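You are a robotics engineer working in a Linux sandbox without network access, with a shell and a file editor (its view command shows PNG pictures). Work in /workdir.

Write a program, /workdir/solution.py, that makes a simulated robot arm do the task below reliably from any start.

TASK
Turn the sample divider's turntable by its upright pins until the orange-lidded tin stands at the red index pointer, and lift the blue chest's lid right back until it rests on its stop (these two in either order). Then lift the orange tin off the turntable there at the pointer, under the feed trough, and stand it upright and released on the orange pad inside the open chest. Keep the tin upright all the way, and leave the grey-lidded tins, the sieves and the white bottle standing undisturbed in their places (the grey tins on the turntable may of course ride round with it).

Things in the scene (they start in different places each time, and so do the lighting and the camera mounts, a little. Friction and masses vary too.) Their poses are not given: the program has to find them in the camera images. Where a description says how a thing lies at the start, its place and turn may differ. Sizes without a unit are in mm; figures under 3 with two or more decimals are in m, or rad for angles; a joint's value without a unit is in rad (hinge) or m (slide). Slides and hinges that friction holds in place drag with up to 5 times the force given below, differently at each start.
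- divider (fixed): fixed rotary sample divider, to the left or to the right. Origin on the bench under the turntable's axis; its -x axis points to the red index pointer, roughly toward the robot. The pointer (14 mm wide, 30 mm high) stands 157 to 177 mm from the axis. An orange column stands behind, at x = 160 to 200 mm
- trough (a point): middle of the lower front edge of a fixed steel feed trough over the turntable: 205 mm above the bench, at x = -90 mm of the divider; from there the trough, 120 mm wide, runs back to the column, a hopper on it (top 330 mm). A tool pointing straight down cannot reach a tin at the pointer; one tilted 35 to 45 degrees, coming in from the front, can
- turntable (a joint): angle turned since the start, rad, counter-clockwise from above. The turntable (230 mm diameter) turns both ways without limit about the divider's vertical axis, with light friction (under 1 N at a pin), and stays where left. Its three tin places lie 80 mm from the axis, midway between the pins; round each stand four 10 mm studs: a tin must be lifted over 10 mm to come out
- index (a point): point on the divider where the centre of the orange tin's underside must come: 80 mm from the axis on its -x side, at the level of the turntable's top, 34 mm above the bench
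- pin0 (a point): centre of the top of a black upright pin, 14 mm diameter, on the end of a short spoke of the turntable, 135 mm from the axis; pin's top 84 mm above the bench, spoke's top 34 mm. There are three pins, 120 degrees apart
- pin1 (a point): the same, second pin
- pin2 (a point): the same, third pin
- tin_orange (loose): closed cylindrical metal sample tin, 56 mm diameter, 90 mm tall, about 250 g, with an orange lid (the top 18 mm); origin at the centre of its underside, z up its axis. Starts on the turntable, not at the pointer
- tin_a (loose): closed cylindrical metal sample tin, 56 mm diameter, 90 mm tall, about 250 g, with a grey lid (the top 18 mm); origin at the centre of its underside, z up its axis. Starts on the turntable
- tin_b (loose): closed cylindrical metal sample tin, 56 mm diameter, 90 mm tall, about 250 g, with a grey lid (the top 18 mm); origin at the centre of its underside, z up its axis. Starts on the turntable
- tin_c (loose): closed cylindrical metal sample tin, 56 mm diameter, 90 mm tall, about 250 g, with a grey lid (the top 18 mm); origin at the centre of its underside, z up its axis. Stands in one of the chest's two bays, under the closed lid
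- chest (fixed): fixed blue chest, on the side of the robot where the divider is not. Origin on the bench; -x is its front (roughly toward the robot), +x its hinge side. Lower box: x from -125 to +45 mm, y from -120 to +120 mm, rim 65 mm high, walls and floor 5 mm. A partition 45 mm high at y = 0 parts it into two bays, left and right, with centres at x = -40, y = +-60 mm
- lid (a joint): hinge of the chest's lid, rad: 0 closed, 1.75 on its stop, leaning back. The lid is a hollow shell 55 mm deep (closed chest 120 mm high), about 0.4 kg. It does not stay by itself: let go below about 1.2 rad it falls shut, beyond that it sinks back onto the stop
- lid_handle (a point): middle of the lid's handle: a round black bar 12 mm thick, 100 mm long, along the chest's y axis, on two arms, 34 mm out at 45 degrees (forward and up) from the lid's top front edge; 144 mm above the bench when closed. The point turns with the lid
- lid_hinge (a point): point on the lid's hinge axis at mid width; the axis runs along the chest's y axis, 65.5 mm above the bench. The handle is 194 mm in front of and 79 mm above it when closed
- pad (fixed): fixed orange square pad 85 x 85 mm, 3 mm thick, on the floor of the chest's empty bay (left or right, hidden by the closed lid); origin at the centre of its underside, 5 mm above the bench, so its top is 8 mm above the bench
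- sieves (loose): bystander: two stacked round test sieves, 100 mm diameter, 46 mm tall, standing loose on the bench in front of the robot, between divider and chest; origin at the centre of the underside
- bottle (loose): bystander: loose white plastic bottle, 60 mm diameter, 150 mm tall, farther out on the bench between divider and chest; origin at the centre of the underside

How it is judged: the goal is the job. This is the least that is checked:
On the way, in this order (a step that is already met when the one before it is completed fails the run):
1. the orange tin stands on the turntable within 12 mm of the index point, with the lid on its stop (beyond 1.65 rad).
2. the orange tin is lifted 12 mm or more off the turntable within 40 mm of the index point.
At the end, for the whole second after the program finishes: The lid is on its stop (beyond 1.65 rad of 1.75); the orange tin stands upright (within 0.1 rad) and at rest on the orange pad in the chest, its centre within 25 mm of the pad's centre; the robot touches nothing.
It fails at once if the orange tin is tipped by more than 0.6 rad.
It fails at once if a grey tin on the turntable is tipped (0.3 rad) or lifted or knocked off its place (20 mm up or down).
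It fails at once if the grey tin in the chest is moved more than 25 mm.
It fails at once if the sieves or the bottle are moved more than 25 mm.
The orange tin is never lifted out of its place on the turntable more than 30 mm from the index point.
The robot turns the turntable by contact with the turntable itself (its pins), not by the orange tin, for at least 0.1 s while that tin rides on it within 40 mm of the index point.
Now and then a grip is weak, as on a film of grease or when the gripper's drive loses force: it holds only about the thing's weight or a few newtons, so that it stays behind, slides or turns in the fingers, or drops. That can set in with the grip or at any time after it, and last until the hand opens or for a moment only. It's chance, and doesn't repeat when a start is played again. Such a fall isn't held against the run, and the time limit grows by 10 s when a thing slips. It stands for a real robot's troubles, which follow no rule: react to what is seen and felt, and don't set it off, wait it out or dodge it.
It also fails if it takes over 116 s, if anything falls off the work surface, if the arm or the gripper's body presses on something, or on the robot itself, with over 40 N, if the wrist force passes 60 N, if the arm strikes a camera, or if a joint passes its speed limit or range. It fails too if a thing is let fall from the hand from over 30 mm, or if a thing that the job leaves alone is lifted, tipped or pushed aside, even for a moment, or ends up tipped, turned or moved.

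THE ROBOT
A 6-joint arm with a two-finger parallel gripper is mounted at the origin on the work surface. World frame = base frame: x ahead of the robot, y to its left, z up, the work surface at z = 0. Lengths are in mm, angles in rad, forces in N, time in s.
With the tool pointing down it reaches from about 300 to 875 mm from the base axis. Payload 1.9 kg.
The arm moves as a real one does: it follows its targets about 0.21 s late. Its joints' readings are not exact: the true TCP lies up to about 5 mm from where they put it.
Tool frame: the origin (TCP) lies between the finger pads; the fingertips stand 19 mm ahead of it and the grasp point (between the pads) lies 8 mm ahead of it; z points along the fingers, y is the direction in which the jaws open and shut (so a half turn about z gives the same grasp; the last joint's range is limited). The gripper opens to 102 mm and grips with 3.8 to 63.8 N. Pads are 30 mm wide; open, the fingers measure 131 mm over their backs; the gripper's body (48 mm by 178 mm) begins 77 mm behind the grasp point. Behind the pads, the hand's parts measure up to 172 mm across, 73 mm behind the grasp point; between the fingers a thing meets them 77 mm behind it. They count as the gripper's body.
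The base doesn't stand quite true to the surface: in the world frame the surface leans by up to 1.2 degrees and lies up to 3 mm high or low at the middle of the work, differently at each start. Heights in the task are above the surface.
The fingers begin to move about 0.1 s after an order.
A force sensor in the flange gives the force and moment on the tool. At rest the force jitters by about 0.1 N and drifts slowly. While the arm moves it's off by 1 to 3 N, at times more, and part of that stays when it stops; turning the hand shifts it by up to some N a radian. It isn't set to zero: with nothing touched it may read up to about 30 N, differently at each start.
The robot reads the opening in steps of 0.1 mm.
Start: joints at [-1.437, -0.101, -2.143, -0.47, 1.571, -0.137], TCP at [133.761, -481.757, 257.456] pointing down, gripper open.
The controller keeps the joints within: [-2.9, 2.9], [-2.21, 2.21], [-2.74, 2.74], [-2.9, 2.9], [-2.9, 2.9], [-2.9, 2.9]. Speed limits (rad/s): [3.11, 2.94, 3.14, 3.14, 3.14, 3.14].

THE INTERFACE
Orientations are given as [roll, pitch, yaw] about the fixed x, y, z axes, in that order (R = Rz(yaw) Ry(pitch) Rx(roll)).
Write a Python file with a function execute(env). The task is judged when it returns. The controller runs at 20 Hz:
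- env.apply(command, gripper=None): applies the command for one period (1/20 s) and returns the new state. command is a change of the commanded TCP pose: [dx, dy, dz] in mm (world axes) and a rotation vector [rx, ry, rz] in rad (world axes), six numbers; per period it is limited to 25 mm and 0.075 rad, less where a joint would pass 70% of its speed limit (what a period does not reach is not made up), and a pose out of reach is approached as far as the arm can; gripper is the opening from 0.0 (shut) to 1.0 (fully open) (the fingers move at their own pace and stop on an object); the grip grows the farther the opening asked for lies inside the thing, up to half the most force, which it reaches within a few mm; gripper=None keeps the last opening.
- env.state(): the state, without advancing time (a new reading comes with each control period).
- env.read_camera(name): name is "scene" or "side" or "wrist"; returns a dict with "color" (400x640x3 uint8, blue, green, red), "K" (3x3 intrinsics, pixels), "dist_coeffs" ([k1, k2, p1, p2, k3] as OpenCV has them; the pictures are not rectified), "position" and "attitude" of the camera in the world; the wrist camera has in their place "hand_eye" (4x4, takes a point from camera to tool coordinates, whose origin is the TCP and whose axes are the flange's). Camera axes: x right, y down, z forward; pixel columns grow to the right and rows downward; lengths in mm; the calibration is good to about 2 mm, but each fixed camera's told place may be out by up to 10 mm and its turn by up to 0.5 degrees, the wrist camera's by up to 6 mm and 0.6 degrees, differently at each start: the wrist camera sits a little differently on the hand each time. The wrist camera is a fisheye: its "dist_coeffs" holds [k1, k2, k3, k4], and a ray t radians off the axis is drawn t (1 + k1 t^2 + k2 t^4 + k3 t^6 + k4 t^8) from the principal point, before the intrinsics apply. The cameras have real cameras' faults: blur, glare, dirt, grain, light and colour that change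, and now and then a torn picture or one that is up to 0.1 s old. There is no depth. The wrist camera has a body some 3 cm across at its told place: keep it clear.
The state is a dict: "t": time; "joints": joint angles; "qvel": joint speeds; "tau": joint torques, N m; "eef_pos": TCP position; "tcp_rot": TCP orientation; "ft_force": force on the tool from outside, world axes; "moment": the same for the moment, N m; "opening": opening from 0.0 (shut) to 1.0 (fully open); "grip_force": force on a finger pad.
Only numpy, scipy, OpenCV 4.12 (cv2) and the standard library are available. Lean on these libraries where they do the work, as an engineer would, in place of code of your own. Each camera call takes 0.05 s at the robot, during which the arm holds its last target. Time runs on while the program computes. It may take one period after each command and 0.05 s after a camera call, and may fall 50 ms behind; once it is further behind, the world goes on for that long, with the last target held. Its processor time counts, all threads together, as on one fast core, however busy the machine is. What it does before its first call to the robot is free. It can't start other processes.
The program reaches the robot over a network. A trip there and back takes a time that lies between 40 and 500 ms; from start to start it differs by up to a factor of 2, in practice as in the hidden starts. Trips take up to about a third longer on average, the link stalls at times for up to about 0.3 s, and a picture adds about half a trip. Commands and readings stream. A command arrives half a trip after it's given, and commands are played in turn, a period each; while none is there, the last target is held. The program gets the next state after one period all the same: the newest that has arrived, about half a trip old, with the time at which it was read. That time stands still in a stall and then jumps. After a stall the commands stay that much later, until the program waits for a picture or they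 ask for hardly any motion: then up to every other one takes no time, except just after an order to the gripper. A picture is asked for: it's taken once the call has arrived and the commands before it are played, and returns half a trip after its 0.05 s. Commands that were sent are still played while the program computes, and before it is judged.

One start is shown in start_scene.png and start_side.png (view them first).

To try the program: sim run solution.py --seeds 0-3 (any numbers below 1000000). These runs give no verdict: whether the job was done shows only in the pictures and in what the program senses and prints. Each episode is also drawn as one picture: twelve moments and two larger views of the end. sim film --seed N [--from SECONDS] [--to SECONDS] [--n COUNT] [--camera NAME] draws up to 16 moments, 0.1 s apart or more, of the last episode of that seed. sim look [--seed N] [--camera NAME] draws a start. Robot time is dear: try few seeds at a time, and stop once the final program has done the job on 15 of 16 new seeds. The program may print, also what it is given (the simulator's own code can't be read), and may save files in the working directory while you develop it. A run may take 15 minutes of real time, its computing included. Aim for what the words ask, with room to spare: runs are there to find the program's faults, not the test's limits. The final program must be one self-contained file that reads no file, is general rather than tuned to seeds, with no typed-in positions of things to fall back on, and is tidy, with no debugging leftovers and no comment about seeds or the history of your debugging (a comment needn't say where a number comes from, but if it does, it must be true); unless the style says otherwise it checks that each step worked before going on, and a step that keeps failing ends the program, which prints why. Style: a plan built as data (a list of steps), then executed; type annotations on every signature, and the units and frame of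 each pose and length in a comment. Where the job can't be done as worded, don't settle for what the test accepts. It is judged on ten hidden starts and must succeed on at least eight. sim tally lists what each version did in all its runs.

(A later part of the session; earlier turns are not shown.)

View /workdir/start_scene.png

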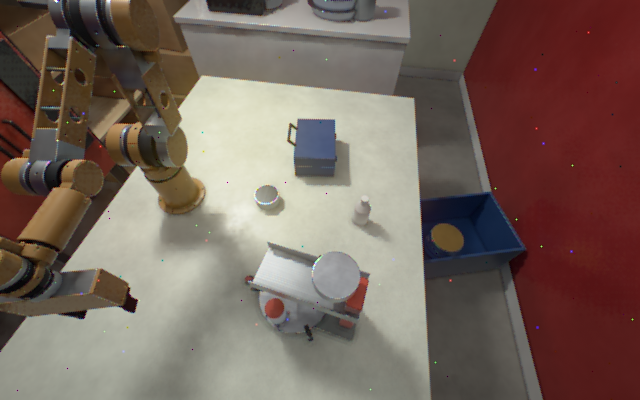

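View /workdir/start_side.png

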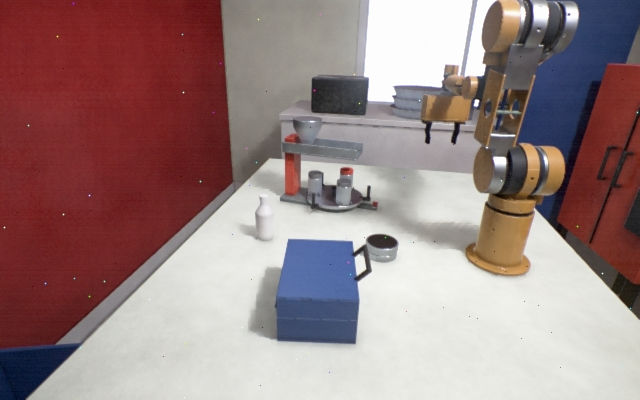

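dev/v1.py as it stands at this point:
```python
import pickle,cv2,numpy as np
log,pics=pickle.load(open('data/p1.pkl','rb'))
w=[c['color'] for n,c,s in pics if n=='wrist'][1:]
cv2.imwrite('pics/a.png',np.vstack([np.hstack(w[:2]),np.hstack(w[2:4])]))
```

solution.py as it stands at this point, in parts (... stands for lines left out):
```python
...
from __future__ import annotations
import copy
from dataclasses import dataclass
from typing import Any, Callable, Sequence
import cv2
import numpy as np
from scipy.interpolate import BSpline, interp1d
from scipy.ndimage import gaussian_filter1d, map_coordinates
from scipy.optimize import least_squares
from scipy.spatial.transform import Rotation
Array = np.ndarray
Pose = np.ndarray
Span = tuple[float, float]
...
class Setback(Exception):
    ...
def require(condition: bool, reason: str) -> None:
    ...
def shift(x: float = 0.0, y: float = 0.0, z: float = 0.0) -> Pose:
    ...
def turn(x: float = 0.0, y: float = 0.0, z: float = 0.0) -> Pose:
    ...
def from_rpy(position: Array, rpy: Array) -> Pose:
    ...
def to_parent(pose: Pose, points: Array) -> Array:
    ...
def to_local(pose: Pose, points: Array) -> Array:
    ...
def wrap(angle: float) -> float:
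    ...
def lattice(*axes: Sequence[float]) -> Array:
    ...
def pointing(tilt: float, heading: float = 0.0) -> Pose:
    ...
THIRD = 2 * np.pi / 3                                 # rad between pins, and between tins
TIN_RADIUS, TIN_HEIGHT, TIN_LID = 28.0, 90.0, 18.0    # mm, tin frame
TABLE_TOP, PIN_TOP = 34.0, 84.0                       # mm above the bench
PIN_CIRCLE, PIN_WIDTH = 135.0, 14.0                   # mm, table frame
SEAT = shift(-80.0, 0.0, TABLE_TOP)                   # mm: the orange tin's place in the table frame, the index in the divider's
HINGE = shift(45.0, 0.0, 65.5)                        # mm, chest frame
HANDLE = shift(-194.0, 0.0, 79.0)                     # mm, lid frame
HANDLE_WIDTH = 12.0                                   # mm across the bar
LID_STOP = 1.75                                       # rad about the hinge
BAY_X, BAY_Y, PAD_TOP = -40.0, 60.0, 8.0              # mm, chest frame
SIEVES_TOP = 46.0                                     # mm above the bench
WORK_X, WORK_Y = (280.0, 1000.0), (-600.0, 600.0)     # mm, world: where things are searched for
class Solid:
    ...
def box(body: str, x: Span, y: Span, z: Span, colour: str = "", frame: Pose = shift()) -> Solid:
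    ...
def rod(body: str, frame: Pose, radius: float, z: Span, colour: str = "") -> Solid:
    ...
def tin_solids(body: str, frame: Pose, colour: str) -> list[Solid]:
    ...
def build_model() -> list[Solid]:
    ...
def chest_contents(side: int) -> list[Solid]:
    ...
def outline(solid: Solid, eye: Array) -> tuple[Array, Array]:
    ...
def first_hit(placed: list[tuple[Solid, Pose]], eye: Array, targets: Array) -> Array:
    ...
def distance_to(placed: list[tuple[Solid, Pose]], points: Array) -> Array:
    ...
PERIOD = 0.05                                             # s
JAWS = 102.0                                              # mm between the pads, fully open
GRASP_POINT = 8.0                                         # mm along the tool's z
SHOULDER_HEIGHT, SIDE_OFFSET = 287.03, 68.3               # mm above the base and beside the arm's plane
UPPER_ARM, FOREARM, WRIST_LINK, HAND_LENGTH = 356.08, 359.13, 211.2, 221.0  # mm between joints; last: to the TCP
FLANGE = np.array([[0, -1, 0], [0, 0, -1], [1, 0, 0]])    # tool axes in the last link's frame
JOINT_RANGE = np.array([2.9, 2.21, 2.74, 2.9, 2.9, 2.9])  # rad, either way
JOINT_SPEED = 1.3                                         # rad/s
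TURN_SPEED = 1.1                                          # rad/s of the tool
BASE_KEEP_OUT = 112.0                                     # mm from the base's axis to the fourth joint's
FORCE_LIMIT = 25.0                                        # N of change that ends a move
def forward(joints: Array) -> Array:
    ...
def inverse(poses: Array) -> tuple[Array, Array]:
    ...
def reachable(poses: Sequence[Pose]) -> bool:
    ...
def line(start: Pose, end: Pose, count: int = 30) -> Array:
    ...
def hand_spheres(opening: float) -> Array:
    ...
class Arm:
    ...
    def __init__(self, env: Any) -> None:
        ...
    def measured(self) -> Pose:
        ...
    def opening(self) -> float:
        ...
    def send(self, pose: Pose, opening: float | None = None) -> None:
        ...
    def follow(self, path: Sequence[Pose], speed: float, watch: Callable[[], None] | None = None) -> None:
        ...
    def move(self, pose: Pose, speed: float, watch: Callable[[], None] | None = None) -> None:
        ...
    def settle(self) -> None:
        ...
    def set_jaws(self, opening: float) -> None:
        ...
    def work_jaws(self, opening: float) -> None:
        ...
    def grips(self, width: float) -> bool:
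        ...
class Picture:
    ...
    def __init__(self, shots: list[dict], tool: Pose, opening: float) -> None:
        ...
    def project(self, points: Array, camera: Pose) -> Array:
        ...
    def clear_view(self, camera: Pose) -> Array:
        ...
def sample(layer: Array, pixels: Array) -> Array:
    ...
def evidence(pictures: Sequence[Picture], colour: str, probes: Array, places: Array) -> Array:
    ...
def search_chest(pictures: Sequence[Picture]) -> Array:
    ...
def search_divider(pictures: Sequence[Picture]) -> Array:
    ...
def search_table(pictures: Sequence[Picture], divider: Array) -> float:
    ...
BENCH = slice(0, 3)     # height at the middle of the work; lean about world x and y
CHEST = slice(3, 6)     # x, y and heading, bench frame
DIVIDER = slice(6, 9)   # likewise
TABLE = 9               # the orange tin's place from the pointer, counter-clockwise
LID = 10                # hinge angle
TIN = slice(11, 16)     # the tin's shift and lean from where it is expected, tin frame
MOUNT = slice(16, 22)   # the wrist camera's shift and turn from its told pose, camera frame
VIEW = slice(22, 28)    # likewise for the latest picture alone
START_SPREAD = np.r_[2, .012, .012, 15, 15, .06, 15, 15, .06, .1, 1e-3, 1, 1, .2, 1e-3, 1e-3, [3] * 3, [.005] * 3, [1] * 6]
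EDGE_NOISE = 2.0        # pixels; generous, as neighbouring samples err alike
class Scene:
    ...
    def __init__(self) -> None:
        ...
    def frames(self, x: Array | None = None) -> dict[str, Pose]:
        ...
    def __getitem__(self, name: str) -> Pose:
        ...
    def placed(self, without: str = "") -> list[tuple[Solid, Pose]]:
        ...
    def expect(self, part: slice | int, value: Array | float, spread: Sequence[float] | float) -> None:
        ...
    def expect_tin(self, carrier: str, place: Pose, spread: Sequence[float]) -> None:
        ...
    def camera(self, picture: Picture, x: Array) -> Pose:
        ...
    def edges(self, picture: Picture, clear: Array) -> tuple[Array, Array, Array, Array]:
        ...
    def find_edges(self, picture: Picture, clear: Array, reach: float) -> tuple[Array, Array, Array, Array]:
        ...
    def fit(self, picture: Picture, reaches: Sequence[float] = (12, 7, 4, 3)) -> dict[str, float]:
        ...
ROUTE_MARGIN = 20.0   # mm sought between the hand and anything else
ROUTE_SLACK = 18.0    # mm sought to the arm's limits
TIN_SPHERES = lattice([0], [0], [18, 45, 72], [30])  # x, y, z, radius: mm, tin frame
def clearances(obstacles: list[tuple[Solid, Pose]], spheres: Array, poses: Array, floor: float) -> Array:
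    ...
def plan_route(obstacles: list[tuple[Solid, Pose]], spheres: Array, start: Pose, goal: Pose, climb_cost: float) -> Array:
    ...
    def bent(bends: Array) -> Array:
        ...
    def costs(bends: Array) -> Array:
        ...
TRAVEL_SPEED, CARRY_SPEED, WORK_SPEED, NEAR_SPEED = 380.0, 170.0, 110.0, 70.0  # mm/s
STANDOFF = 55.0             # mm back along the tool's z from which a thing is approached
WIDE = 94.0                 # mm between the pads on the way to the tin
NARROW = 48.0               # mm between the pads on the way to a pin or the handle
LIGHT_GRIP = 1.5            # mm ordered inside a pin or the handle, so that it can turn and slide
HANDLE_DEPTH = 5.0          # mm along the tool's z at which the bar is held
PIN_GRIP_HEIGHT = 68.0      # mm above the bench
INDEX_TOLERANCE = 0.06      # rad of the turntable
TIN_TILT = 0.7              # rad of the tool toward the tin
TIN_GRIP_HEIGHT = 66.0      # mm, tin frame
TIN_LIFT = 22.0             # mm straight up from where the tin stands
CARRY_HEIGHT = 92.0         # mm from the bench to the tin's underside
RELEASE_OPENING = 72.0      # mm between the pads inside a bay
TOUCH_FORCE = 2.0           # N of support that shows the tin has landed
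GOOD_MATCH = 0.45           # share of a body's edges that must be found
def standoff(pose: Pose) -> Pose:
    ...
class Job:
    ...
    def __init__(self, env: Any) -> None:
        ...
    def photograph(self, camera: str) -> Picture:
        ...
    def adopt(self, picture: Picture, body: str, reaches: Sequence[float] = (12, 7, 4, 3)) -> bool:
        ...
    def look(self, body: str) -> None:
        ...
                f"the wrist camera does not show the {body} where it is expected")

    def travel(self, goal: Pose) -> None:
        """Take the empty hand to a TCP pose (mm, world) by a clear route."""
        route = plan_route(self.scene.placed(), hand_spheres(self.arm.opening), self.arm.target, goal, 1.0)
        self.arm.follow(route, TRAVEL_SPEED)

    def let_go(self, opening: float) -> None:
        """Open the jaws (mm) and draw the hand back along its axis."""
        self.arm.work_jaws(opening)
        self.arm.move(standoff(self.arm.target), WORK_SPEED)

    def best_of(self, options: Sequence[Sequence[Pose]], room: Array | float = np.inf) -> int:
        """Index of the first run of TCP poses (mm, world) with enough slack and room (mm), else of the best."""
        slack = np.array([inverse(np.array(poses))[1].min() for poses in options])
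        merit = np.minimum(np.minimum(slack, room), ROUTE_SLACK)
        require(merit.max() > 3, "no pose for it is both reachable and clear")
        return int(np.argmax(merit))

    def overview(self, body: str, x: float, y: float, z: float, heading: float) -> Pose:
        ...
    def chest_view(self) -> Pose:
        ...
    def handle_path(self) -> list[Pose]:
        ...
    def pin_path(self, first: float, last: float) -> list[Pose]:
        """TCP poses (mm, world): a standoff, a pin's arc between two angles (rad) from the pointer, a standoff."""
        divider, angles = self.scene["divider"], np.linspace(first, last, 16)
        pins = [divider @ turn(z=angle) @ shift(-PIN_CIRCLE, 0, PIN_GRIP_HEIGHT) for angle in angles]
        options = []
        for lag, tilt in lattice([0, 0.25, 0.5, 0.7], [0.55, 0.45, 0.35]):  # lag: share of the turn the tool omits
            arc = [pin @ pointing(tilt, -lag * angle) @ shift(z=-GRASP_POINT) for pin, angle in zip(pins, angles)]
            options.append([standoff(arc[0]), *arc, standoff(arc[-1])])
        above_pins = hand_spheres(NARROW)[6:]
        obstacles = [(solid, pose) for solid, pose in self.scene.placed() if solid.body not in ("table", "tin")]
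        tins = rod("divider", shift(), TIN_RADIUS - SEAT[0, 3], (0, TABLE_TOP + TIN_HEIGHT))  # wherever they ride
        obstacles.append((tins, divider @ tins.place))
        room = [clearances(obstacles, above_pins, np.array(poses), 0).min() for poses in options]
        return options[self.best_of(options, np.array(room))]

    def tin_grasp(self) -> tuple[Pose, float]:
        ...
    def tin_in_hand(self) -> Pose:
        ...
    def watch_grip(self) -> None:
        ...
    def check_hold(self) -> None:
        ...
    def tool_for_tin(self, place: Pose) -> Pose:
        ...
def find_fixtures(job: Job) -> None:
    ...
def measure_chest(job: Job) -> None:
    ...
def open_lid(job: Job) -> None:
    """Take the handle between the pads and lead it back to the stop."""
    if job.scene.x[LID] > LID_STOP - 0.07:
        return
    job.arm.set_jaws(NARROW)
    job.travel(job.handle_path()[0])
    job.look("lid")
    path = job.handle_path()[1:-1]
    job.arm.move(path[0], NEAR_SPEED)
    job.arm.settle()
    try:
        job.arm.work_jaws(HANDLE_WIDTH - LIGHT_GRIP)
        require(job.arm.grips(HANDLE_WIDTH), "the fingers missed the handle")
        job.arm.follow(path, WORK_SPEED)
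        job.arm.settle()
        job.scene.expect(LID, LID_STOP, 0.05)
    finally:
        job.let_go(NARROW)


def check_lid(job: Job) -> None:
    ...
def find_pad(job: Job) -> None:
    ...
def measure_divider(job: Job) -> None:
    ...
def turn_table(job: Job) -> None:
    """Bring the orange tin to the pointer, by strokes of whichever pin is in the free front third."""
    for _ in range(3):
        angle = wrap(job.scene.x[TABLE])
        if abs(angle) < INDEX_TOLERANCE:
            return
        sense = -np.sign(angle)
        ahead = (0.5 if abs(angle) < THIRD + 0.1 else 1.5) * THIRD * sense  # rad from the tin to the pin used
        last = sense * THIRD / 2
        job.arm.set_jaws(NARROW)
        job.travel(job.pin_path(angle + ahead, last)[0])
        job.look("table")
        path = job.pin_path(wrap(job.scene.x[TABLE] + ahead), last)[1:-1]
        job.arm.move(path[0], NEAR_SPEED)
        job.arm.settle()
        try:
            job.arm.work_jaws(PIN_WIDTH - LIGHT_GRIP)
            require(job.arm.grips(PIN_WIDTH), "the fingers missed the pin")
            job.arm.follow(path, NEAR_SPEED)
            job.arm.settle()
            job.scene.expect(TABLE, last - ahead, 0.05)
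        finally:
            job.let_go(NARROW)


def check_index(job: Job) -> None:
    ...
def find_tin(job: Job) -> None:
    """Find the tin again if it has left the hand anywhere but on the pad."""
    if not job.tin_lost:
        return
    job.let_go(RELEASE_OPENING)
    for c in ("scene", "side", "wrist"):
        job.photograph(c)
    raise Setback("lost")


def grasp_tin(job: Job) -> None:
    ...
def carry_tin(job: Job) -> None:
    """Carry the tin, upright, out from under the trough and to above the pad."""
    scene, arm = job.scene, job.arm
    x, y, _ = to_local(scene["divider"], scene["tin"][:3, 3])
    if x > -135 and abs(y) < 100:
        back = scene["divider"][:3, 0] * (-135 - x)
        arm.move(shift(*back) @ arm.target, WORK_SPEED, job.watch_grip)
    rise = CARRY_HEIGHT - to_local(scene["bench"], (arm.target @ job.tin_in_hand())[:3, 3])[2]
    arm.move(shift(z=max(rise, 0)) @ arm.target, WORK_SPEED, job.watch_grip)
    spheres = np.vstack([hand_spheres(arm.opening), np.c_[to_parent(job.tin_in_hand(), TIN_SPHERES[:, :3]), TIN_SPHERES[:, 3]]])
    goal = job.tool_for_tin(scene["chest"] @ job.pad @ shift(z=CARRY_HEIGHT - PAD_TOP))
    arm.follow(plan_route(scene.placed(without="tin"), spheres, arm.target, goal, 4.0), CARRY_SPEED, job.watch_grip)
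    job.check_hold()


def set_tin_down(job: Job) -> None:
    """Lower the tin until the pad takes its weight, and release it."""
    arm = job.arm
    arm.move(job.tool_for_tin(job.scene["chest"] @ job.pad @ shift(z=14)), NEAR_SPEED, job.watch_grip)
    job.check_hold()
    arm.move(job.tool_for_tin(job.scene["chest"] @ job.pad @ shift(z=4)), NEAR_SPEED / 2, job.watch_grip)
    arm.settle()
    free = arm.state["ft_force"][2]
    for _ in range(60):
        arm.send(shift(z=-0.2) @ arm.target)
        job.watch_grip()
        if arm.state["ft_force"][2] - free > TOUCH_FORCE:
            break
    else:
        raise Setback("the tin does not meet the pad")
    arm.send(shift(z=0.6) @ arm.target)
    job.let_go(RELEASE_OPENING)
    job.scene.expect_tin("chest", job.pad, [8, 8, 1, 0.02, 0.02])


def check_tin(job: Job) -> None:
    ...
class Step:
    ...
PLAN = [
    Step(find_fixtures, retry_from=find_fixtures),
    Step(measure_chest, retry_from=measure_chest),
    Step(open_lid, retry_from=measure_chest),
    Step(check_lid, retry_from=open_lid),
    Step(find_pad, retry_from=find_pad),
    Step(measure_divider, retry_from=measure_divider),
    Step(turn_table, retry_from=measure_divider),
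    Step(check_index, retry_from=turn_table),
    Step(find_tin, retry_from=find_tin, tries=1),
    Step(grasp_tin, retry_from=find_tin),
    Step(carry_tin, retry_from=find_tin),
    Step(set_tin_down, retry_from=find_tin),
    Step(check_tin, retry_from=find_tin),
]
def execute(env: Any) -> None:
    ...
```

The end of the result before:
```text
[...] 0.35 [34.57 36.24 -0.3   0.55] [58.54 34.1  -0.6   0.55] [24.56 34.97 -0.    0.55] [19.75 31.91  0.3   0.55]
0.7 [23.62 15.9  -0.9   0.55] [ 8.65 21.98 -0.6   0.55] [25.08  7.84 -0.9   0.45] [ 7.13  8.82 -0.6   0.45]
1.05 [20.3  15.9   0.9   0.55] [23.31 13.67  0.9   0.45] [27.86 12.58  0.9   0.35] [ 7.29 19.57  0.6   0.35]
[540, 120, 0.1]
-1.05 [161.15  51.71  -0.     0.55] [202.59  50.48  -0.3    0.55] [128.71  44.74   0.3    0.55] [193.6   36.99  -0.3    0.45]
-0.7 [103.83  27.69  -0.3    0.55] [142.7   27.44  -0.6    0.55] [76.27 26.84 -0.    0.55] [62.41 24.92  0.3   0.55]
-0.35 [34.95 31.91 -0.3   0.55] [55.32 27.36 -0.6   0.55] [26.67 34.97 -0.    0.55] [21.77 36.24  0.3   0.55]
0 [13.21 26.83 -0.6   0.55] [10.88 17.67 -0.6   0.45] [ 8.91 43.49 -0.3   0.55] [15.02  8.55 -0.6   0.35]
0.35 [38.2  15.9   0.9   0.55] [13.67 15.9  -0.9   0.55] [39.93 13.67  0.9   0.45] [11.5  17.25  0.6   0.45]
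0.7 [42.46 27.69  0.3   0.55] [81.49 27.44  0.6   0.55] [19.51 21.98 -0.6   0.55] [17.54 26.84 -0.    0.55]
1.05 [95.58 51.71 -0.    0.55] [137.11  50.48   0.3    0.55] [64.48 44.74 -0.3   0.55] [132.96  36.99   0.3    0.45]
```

```bash
cd /workdir; cat > dev/edlib.py <<'E'
s=open('solution.py').read()
def rep(a,b):
    global s
    assert s.count(a)>=1,a
    s=s.replace(a,b)
def between(a,b,new):
    global s
    i=s.index(a);j=s.index(b,i);s=s[:i]+new+s[j:]
def save(): open('solution.py','w').write(s)
E
python3 - <<'E'
import sys;sys.path.insert(0,'dev')
from edlib import *
between('        for lag, tilt in lattice','        above_pins','''        skews = [0, 0.3, -0.3, 0.6, -0.6]  # rad between the tool's heading and the spoke
        for tilt, first_skew, last_skew in lattice([0.55, 0.45], skews, skews):
            arc = [pin @ pointing(tilt, skew) @ shift(z=-GRASP_POINT)
                   for pin, skew in zip(pins, np.linspace(first_skew, last_skew, len(pins)))]
            options.append([shift(z=PIN_LIFT) @ arc[0], *arc, shift(z=PIN_LIFT) @ arc[-1]])
''')
rep('''INDEX_TOLERANCE =''','''PIN_LIFT = 45.0             # mm straight up from there that clear the pin
INDEX_TOLERANCE =''')
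between('    def let_go','    def best_of','''    def let_go(self, opening: float, away: Pose) -> None:
        """Open the jaws (mm) and withdraw to a TCP pose (mm, world)."""
        self.arm.work_jaws(opening)
        self.arm.move(away, WORK_SPEED)

''')
rep('''LID_STOP, 0.05)
    finally:
        job.let_go(NARROW)''','''LID_STOP, 0.05)
    finally:
        job.let_go(NARROW, standoff(job.arm.target))''')
rep('job.let_go(NARROW)','job.let_go(NARROW, shift(z=PIN_LIFT) @ job.arm.target)')
rep('job.let_go(RELEASE_OPENING)','job.let_go(RELEASE_OPENING, standoff(job.arm.target))')
between('    x, y, _ = to_local(scene["divider"]','    spheres = np','''    x, y, z = to_local(scene["divider"], scene["tin"][:3, 3])  # mm, divider frame
    under_trough = x > -135 and abs(y) < 100
    upward = -arm.target[:3, 2] if under_trough else scene["bench"][:3, 2]
    arm.move(shift(*upward * max(CARRY_HEIGHT - z, 0) / upward[2]) @ arm.target, WORK_SPEED, job.watch_grip)
''')
save()
E
OMP_NUM_THREADS=1 python3 dev/off.py 64 > /tmp/o.txt; grep -c . /tmp/o.txt; grep FAIL /tmp/o.txt; awk 'NR>4 && NR<37' /tmp/o.txt | cut -c60-
```

```bash
cd /workdir; cat > dev/run.sh <<'E'
cd /workdir; cat solution.py dev/hooks.py > dev/traced.py; sim run dev/traced.py --seeds $1
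E
time bash dev/run.sh 0
```

```text
132
25 -1 [ 512.19 -269.73   -0.12  427.14  338.91   -0.2    -1.2 ]  76  53  76  60 FAIL <function turn_table at 0x7fbd1f30fe20> no pose for it is both reachable and clear t 17 cpu 0.4
25 1 [ 512.19 -269.73   -0.12  427.14  338.91   -0.2    -1.2 ]  76  53  76  60 FAIL <function turn_table at 0x7fbd1f30fe20> no pose for it is both reachable and clear t 17 cpu 0.4
11] 121  51  51  35  18  36  36  22 clr 12 zmax 98 tilt 0.016 n 105 t 37 cpu 4.8
1] 121  51  51  35  18  36  36  22 clr 9 zmax 118 tilt 0.016 n 115 t 37 cpu 4.7
92] 135  80  80  50  22  43  55  41 clr 10 zmax 98 tilt 0.016 n 113 t 37 cpu 2.9
2] 135  80  80  50  22  43  55  45 clr 9 zmax 119 tilt 0.017 n 125 t 38 cpu 3.6
98] 106  35  40  59  29  79  79  43 clr 11 zmax 121 tilt 0.016 n 119 t 36 cpu 3.2
8] 106  35  40  59  29  79  79  42 clr 12 zmax 100 tilt 0.016 n 103 t 35 cpu 2.9
98]  64  42  64  54  54 152 152  17 clr 16 zmax 97 tilt 0.003 n 113 t 36 cpu 3.1
8]  64  42  64  54  54 152 152  74 clr 10 zmax 95 tilt 0.016 n 112 t 36 cpu 3.3
11]  66  39  66  58  18  28  28  17 clr 15 zmax 99 tilt 0.014 n 90 t 36 cpu 4.4
1]  66  39  66  58  18  28  28  17 clr 15 zmax 120 tilt 0.014 n 105 t 37 cpu 4.8
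63]  95  26  68  86  24  43  43  17 clr 17 zmax 125 tilt 0.002 n 89 t 35 cpu 4.1
3]  95  26  68  86  24  43  43  18 clr 17 zmax 96 tilt 0.002 n 75 t 34 cpu 4.3
27]  84  59  59  84  56  69  69  48 clr 18 zmax 96 tilt 0.001 n 74 t 36 cpu 2.9
7]  84  59  59  84  56  69  69  44 clr 16 zmax 126 tilt 0.001 n 89 t 36 cpu 2.8
3 ] 130  27  27 100  39  37  63  28 clr 17 zmax 97 tilt 0.001 n 95 t 36 cpu 3.8
 ] 130  27  27 100  39  37  63  28 clr 18 zmax 97 tilt 0.001 n 82 t 35 cpu 3.4
7 ] 123  48  48  52  26  53  70  52 clr 11 zmax 100 tilt 0.016 n 101 t 35 cpu 5.0
 ] 123  48  48  52  26  53  70  50 clr 11 zmax 103 tilt 0.016 n 114 t 36 cpu 5.6
17]  66  43  66  18  17  68  68  17 clr 13 zmax 136 tilt 0.006 n 126 t 37 cpu 8.2
7]  66  43  66  18  17  68  68  17 clr 14 zmax 138 tilt 0.007 n 110 t 36 cpu 7.9
.11] 113  56 113  59  39 102 102  64 clr 10 zmax 121 tilt 0.017 n 126 t 37 cpu 3.2
11] 113  56 113  59  39 102 102  24 clr 17 zmax 96 tilt 0.002 n 95 t 36 cpu 3.2
.38] 203  20  20 135  67  77  77  55 clr 17 zmax 96 tilt 0.001 n 98 t 38 cpu 3.8
38] 203  20  20 135  67  77  77  55 clr 17 zmax 121 tilt 0.001 n 114 t 39 cpu 4.0
.97] 114  55  69  32  19  54  54  19 clr 10 zmax 97 tilt 0.017 n 128 t 38 cpu 5.4
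97] 114  55  69  32  19  54  54  17 clr 14 zmax 138 tilt 0.005 n 132 t 39 cpu 8.1
.09] 148  20  20  41  20  96  96  17 clr 14 zmax 133 tilt 0.004 n 127 t 37 cpu 7.7
09] 148  20  20  41  20  96  96  30 clr 10 zmax 97 tilt 0.016 n 123 t 37 cpu 4.6
.46] 165  21  21  41  18  36  36  26 clr 11 zmax 102 tilt 0.016 n 106 t 38 cpu 4.5
46] 165  21  21  41  18  36  36  16 clr 14 zmax 107 tilt 0.014 n 110 t 38 cpu 5.3
.34] 137  43  43  70  19  38  38  32 clr 11 zmax 102 tilt 0.016 n 106 t 38 cpu 4.8
34] 137  43  43  70  19  38  38  31 clr 10 zmax 126 tilt 0.016 n 118 t 38 cpu 4.9
```

```text
seed 0: ran (45.63 s, 0.68 s of it while the program computed)
  peaks (forces smoothed over 0.04 s; joint_speed as a share of its limit): {'wrist_N': 53.89, 'joint_speed': 0.34}
  printed:
    15.6 s: open_lid failed: the hand met something
    30.1 s: open_lid failed: the hand met something
    44.1 s: open_lid failed: the hand met something
    Giving up: open_lid failed 3 times.
    /workdir/data/r_21871685.pkl find_fixt 0 measure_c 2 open_lid 5 measure_c 16 open_lid 19 measure_c 30 open_lid 34
seed 0 drawn, picture: /workdir/pics/film_18_0.png
1 run

real	1m27.360s
user	0m0.074s
sys	0m0.029s
```

View /workdir/pics/film_18_0.png

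```bash
cd /workdir; cat > dev/an.py <<'E'
import sys,pickle,glob,os;sys.path.insert(0,'.')
from solution import *
np.set_printoptions(precision=2,suppress=True,linewidth=220)
def load(a):
    return pickle.load(open(sorted(glob.glob('data/r_*'),key=os.path.getmtime)[int(a)] if a.startswith('-') else glob.glob(f'data/r_{a}*')[0],'rb'))
def scene_of(L,f):
    S=Scene();S.x=f['x'];S.tin_on,S.tin_at=f['on'],f['at']
    if f['n']>len(S.solids): S.solids+=chest_contents(np.sign(f['pad']))
    p=Picture(*L['pics'][f['pic']]);S.tool=p.tool
    return S,p
def draw(L,f,k=1.5):
    S,p=scene_of(L,f);im=np.sort([s['color'] for s in L['pics'][f['pic']][0]],axis=0)[1]
    clear=p.clear_view(S.camera(p,S.x));im=cv2.resize(im,None,fx=k,fy=k,interpolation=cv2.INTER_CUBIC)
    c,_=cv2.findContours(cv2.resize(clear,None,fx=k,fy=k),cv2.RETR_LIST,cv2.CHAIN_APPROX_NONE);cv2.drawContours(im,c,-1,(255,255,0),1)
    px=S.edges(p,clear)[2];_,off,found,_=S.find_edges(p,clear,3)
    for q,g in zip(px,found&(abs(off)<1.8)): cv2.circle(im,tuple(((q+.5)*k).astype(int)),1,(0,255,0) if g else (255,0,255),-1)
    im=im[:int(310*k),int(100*k):int(540*k)].copy();cv2.putText(im,f['step'],(5,18),0,.6,(0,255,255),2);return im
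if __name__=='__main__':
  L=load(sys.argv[1]);m=sys.argv[2]
  if 'f' in m:
    for i,f in enumerate(L['fits']):
        x=f['x'];print(i,f['step'][:11].ljust(11),x[:3]*[1,1e3,1e3],x[3:11],x[11:16],x[16:22]*[1,1,1,1e3,1e3,1e3],' '.join('%s %.2f'%(k[:3],v) for k,v in f['r'].items() if v))
  if 'p' in m:
    F=L['fits'] if len(sys.argv)<4 else [L['fits'][int(i)] for i in sys.argv[3].split(',')]
    I=[draw(L,f) for f in F]
    while len(I)%3: I.append(I[0]*0)
    cv2.imwrite('pics/a.png',np.vstack([np.hstack(I[i:i+3]) for i in range(0,len(I),3)]))
  if 's' in m:
    a,b,n=map(float,sys.argv[3:6])
    for s,p,o,st in [r for r in L['states'] if a<=r[0]['t']<=b][::int(n)]:
        print('%.2f'%s['t'],st[:8],s['eef_pos'].round(1),(p[:3,3]-s['eef_pos']).round(1),s['ft_force'].round(1),'%.1f %.1f'%(s['opening']*102,s['grip_force']),o or '')
E
python3 dev/an.py -1 fp 0,1,2,3,4,5;python3 dev/an.py -1 s 7 16 2
```

View /workdir/pics/a.png

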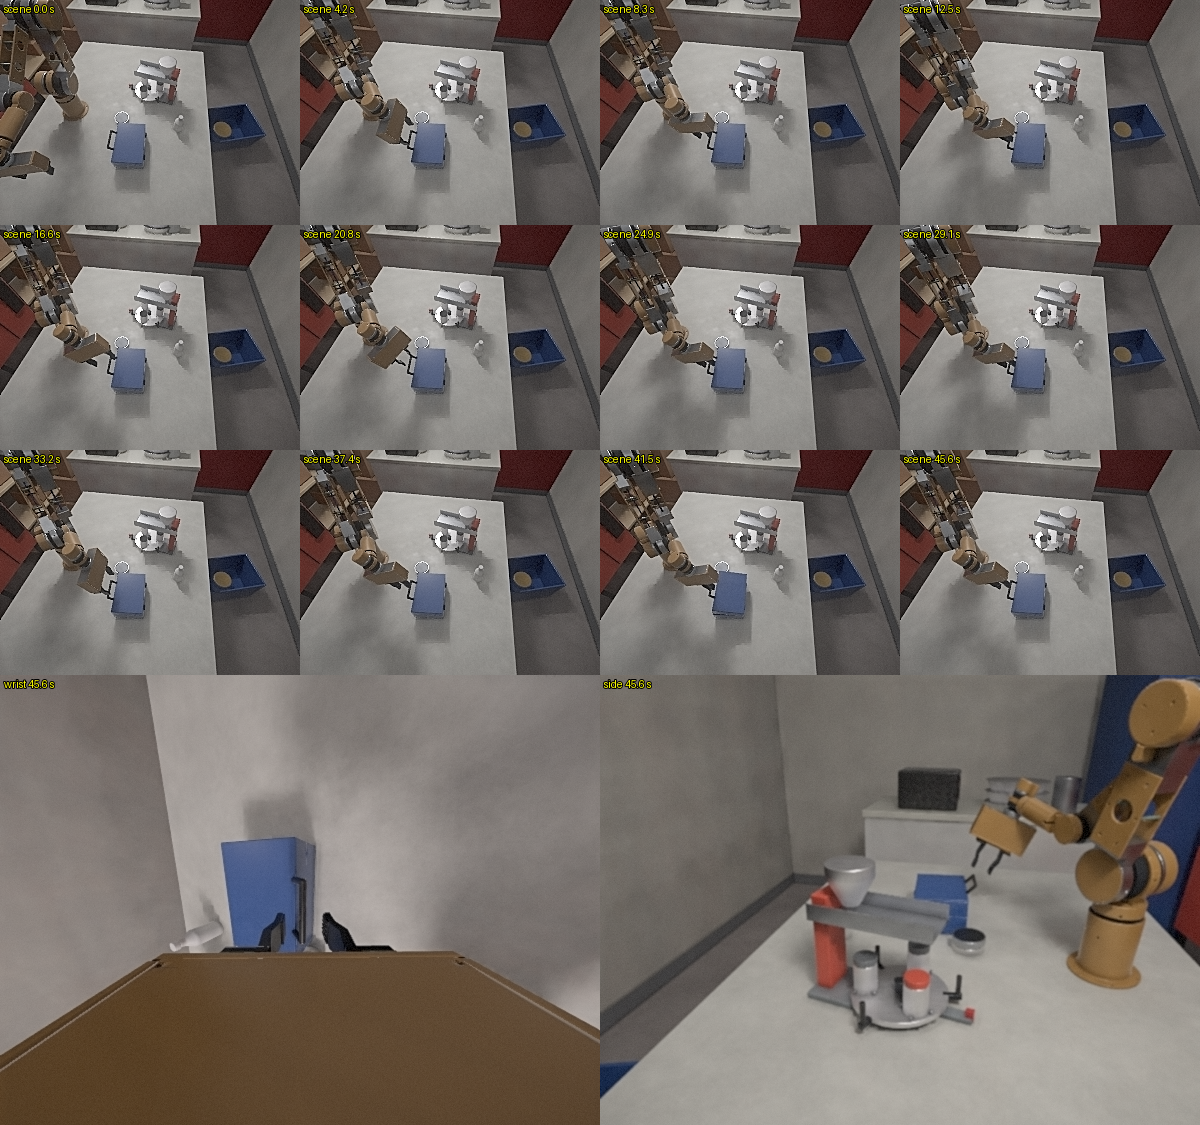

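```text
0 find_fixtur [0.22 0.32 2.45] [ 504.11 -225.45    0.1   514.93  266.19   -0.17   -0.77   -0.  ] [0. 0. 0. 0. 0.] [0. 0. 0. 0. 0. 0.] lid 0.99 div 0.97 tab 0.77
1 find_fixtur [ 0.03 10.98  1.62] [ 504.88 -229.64    0.09  514.11  256.87   -0.17   -0.77   -0.  ] [ 0.13  0.2  -0.   -0.    0.  ] [-0. -0. -0. -0. -0. -0.] che 0.57 lid 0.99 div 0.74 tab 0.91 tin 0.93
2 measure_che [ 0.66 11.14  4.29] [ 503.96 -230.61    0.09  513.57  255.36   -0.18   -0.77    0.  ] [ 0.07  0.3   0.   -0.    0.  ] [-0.75 -0.17  1.57  0.23  0.89 -1.84] lid 0.95 div 0.65 tab 0.96 tin 0.93
3 open_lid    [1.17 9.95 2.14] [ 506.73 -230.39    0.09  516.14  255.34   -0.18   -0.77   -0.  ] [ 0.1   0.29  0.   -0.    0.  ] [-1.15 -2.19  1.78  2.21  2.6  -2.03] lid 0.97
4 measure_che [ 1.15 10.26  3.01] [ 506.7  -230.41    0.09  516.13  255.11   -0.18   -0.76   -0.  ] [ 0.06  0.39  0.01 -0.    0.  ] [-1.37 -2.1   1.67  2.7   3.08 -2.15] lid 0.94 div 0.71 tab 0.95 tin 0.85
5 open_lid    [1.33 9.97 2.5 ] [ 506.97 -230.51    0.09  516.38  254.99   -0.18   -0.76   -0.  ] [ 0.07  0.4   0.01 -0.    0.  ] [-1.42 -2.24  1.48  2.94  3.53 -2.19] che 0.97 lid 1.00
6 measure_che [ 1.34 10.03  2.71] [ 506.96 -230.54    0.09  516.37  254.91   -0.18   -0.76   -0.  ] [ 0.04  0.5   0.01 -0.   -0.  ] [-1.46 -2.25  1.43  3.07  3.62 -2.31] lid 0.96 div 0.81 tab 0.94 tin 0.93
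7 open_lid    [1.38 9.99 2.51] [ 507.05 -230.57    0.09  516.46  254.89   -0.18   -0.76   -0.  ] [ 0.04  0.51  0.01 -0.   -0.  ] [-1.47 -2.32  1.34  3.    3.73 -2.33] che 1.00 lid 1.00
7.03 open_lid [ 357.5 -246.9  218.4] [-7.8 -0.2 -9.9] [  1.8  12.2 -23.5] 48.0 0.0 
7.14 open_lid [ 355.8 -247.   216.2] [-7.8 -0.3 -9.8] [  2.5  13.7 -22.3] 48.0 0.0 
7.24 open_lid [ 354.1 -246.9  214.1] [-7.6 -0.5 -9.4] [  4.1  14.1 -23.5] 48.0 0.0 
7.35 open_lid [ 352.2 -246.9  211.8] [-6.8 -0.5 -8.3] [  5.5  14.1 -21.9] 48.0 0.0 
7.44 open_lid [ 350.6 -247.1  210. ] [-5.8 -0.4 -7.1] [  5.6  14.3 -22.6] 48.0 0.0 
7.55 open_lid [ 348.9 -247.2  207.9] [-4.3 -0.2 -5.4] [  7.3  14.  -21.9] 48.0 0.0 
7.64 open_lid [ 347.6 -247.3  206.4] [-3.1 -0.2 -3.9] [  7.9  13.6 -22. ] 48.0 0.0 
7.74 open_lid [ 346.6 -247.3  205.2] [-2.  -0.1 -2.8] [  8.3  13.7 -21.7] 48.0 0.0 
7.85 open_lid [ 346.  -247.3  204.4] [-1.4 -0.1 -1.9] [  9.   13.2 -21.5] 48.0 0.0 
7.93 open_lid [ 345.5 -247.4  203.9] [-0.9 -0.1 -1.4] [  9.3  13.6 -21.7] 48.0 0.0 
8.05 open_lid [ 345.  -247.5  203.3] [-0.4  0.  -0.8] [  9.2  13.5 -21.8] 48.0 0.0 
8.12 open_lid [ 344.8 -247.6  203.1] [-0.2  0.1 -0.6] [  9.1  13.3 -21.5] 48.0 0.0 
8.25 open_lid [ 344.6 -247.6  202.9] [-0.   0.2 -0.4] [  9.2  12.9 -21.1] 48.0 0.0 
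9.32 open_lid [ 344.6 -247.9  203. ] [-0.1  0.4 -0.5] [  9.   13.3 -21.4] 48.0 0.0 
9.43 open_lid [ 344.6 -247.9  203. ] [ 0.1  0.4 -1. ] [  9.1  13.1 -21.4] 48.0 0.0 
9.53 open_lid [ 344.6 -247.9  203. ] [ 0.6  0.4 -3.1] [  9.3  13.1 -21.5] 48.0 0.0 
9.61 open_lid [ 344.6 -247.9  203. ] [ 1.7  0.5 -8. ] [  9.3  13.1 -21.4] 48.0 0.0 
9.72 open_lid [ 344.6 -248.   202.8] [  3.2   0.8 -14.2] [  8.8  13.  -21.8] 48.0 0.0 
9.80 open_lid [ 345.4 -248.4  202.9] [  4.    1.4 -21.1] [  9.1  13.2 -21.3] 48.0 0.0 
9.92 open_lid [ 346.3 -248.4  199.7] [  4.7   1.6 -24.8] [  8.9  13.3 -21.1] 48.0 0.0 
10.02 open_lid [ 347.3 -248.2  194.7] [  5.2   1.7 -26.5] [  8.3  13.4 -21.5] 48.0 0.0 
10.12 open_lid [ 348.6 -248.1  188.4] [  5.4   1.8 -27.1] [  9.7  13.1 -21.4] 48.0 0.0 
10.22 open_lid [ 350.1 -248.   181.2] [  5.3   2.  -26.1] [  8.3  13.5 -20.9] 48.0 0.0 
10.32 open_lid [ 351.6 -247.8  174.3] [  4.7   2.1 -23.7] [  9.   13.2 -20.6] 48.0 0.0 
10.43 open_lid [ 353.1 -247.6  167.5] [  3.5   2.  -18.7] [  9.3  13.1 -20.7] 48.0 0.0 
10.53 open_lid [ 354.4 -247.3  160.7] [  2.3   1.7 -12.2] [  8.8  12.9 -20.6] 48.0 0.0 
10.62 open_lid [ 355.1 -246.7  154.5] [ 1.6  1.2 -6. ] [  9.1  12.8 -20.5] 48.0 0.0 
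10.71 open_lid [ 355.4 -246.3  150.8] [ 1.3  0.7 -2.3] [  8.9  12.8 -20.6] 48.0 0.0 
10.82 open_lid [ 355.9 -246.   148.8] [ 0.8  0.5 -0.3] [  8.6  13.  -20.7] 48.0 0.0 
10.93 open_lid [ 356.5 -246.2  149.2] [ 0.2  0.6 -0.7] [  8.7  13.1 -20.8] 48.0 0.0 
11.02 open_lid [ 356.9 -246.2  149.7] [-0.2  0.7 -1.3] [  8.9  13.1 -20.8] 48.0 0.0 
11.12 open_lid [ 357.  -246.2  149.7] [-0.3  0.6 -1.3] [  8.8  13.  -20.9] 48.0 0.0 
11.22 open_lid [ 356.9 -246.1  149.5] [-0.2  0.6 -1.1] [  8.4  13.4 -21.4] 48.0 0.0 
11.31 open_lid [ 356.9 -246.1  149.3] [-0.2  0.5 -0.9] [  8.5  13.1 -21. ] 48.0 0.0 10.5
11.42 open_lid [ 356.8 -246.1  149.2] [-0.1  0.5 -0.7] [  8.5  12.7 -20.8] 48.0 0.0 
11.53 open_lid [ 356.8 -246.   149.1] [-0.1  0.5 -0.7] [  8.7  12.9 -20.8] 48.0 0.0 
11.61 open_lid [ 356.8 -246.   149.1] [-0.1  0.4 -0.6] [  8.5  13.  -20.9] 41.5 0.0 
11.72 open_lid [ 356.8 -246.   149. ] [-0.1  0.4 -0.6] [  8.5  13.1 -20.9] 16.5 0.0 
11.82 open_lid [ 357.4 -245.8  149.5] [-0.7  0.2 -1.1] [ 20.3   8.5 -26.9] 11.5 31.3 
11.92 open_lid [ 357.4 -245.8  149.5] [-0.7  0.2 -1. ] [ 19.2   8.8 -24.2] 11.5 31.9 
12.03 open_lid [ 357.4 -245.8  149.5] [-0.7  0.2 -1.1] [ 18.9   8.8 -24.4] 11.5 31.9 
12.10 open_lid [ 357.4 -245.8  149.5] [-0.6  0.2 -0.9] [ 19.    8.7 -24.4] 11.5 31.9 
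12.22 open_lid [ 357.4 -245.8  149.5] [0.1 0.2 0.6] [ 18.8   9.4 -24.2] 11.5 31.9 
12.31 open_lid [ 357.4 -245.8  149.5] [2.6 0.2 5.3] [ 18.9   8.9 -24.1] 11.5 31.9 
12.43 open_lid [ 357.4 -245.8  149.5] [ 6.8  0.4 13.5] [ 18.5  10.6 -25.3] 11.5 31.9 
12.53 open_lid [ 357.4 -245.8  149.5] [12.   0.7 23. ] [ 21.6   9.3 -28.5] 11.5 31.9 
12.62 open_lid [ 358.1 -245.8  151.1] [16.9  1.1 30.8] [ 17.3  10.5 -27.2] 11.5 31.9 
12.71 open_lid [ 359.6 -245.7  154.5] [21.6  1.6 36.4] [ 10.5  12.8 -24.7] 11.5 31.9 
12.82 open_lid [ 363.4 -245.5  162.4] [24.4  1.9 37.3] [  0.6  16.9 -21.6] 11.5 31.9 
12.93 open_lid [ 367.6 -245.3  170.6] [20.2  1.7 29.1] [-13.4  21.9 -13.7] 11.5 31.9 
13.01 open_lid [ 371.7 -245.1  177.8] [ 9.5  1.  13.2] [-24.4  26.9  -5.9] 11.5 31.9 
13.12 open_lid [ 377.9 -244.9  187.4] [-2.9  0.3 -5.5] [-35.7  33.3   3.1] 11.5 31.9 
13.22 open_lid [ 383.9 -244.6  196. ] [-14.5  -0.5 -23.5] [-14.4  25.3  -7.4] 11.5 31.9 
13.32 open_lid [ 383.  -244.6  194.8] [-18.8  -0.8 -31.8] [-15.5  24.   -6. ] 11.5 31.9 
13.43 open_lid [ 378.4 -245.   188.3] [-18.4  -0.6 -33.4] [-20.8  26.8  -2. ] 11.5 31.9 
13.52 open_lid [ 373.3 -245.4  180.3] [-15.8  -0.2 -30.2] [-19.3  26.2  -4.5] 11.5 31.9 
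13.62 open_lid [ 368.  -245.7  170.9] [-11.2   0.1 -22.3] [-13.3  22.8  -9.9] 11.5 31.9 
13.72 open_lid [ 363.1 -245.9  161.4] [ -6.4   0.4 -13. ] [ -4.   17.6 -15. ] 11.5 31.9 48.0
13.82 open_lid [ 360.2 -246.1  155.4] [-3.5  0.5 -6.9] [  5.3  13.2 -18.9] 11.5 31.9 
13.92 open_lid [ 358.5 -246.2  151.5] [-1.8  0.6 -3.1] [ 11.7  11.  -22. ] 11.5 31.9 
14.02 open_lid [ 357.3 -246.2  149.7] [-0.6  0.6 -1.3] [  8.6  13.1 -20.6] 19.8 0.0 
14.12 open_lid [ 357.1 -246.   149.6] [-0.4  0.4 -1.2] [  8.8  13.3 -20.6] 43.3 0.0 
14.22 open_lid [ 357.2 -246.   149.8] [-0.5  0.5 -1.4] [  8.9  13.5 -20.5] 47.4 0.0 
14.32 open_lid [ 357.1 -246.   149.6] [-0.4  0.4 -1.2] [  9.1  13.3 -20.7] 47.9 0.0 
14.42 open_lid [ 357.  -246.   149.4] [-0.3  0.4 -0.9] [  9.   13.6 -20.3] 48.0 0.0 
14.53 open_lid [ 356.9 -246.   149.2] [-0.2  0.4 -0.8] [  8.7  13.1 -20.2] 48.0 0.0 
14.62 open_lid [ 356.9 -246.   149.1] [-0.1  0.4 -0.7] [  8.9  12.8 -20.7] 48.0 0.0 
14.72 open_lid [ 356.8 -246.   149.1] [-0.2  0.4 -0.5] [  9.   12.9 -20.3] 48.0 0.0 
14.82 open_lid [ 356.8 -246.   149. ] [-0.8  0.3  1.1] [  9.   13.2 -20.5] 48.0 0.0 
14.93 open_lid [ 356.8 -246.   149. ] [-2.8 -0.1  6.3] [  9.2  13.  -20.7] 48.0 0.0 
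15.02 open_lid [ 356.8 -246.   149. ] [-6.3 -0.6 14.9] [  8.6  13.  -20.7] 48.0 0.0 
15.12 open_lid [ 356.3 -245.9  149.3] [-10.   -1.2  24.5] [  9.   13.  -20.8] 48.0 0.0 
15.22 open_lid [ 354.8 -245.8  151.8] [-12.7  -1.8  32.1] [  9.   13.3 -20.8] 48.0 0.0 
15.32 open_lid [ 352.5 -246.3  157.9] [-14.   -1.5  34.5] [  8.7  13.3 -21.5] 48.0 0.0 
15.43 open_lid [ 349.4 -247.1  166.5] [-13.1  -0.9  30.9] [  9.7  13.  -20.7] 48.0 0.0 
15.50 open_lid [ 346.4 -247.4  173.5] [-10.9  -0.6  25.5] [  9.2  12.7 -20.7] 48.0 0.0 
15.62 open_lid [ 342.1 -248.   184.6] [-6.6 -0.  14.6] [  9.9  12.9 -20.2] 48.0 0.0 
15.72 measure_ [ 339.2 -248.6  192.6] [-3.7  0.6  6.5] [  9.3  13.3 -20.2] 48.0 0.0 
15.82 measure_ [ 337.3 -248.7  197.4] [-1.7  0.7  1.8] [  8.7  13.  -20.5] 48.0 0.0 
15.92 measure_ [ 336.2 -248.5  198.8] [-0.3  0.5  0.8] [  8.7  13.1 -20.9] 48.4 0.0
```

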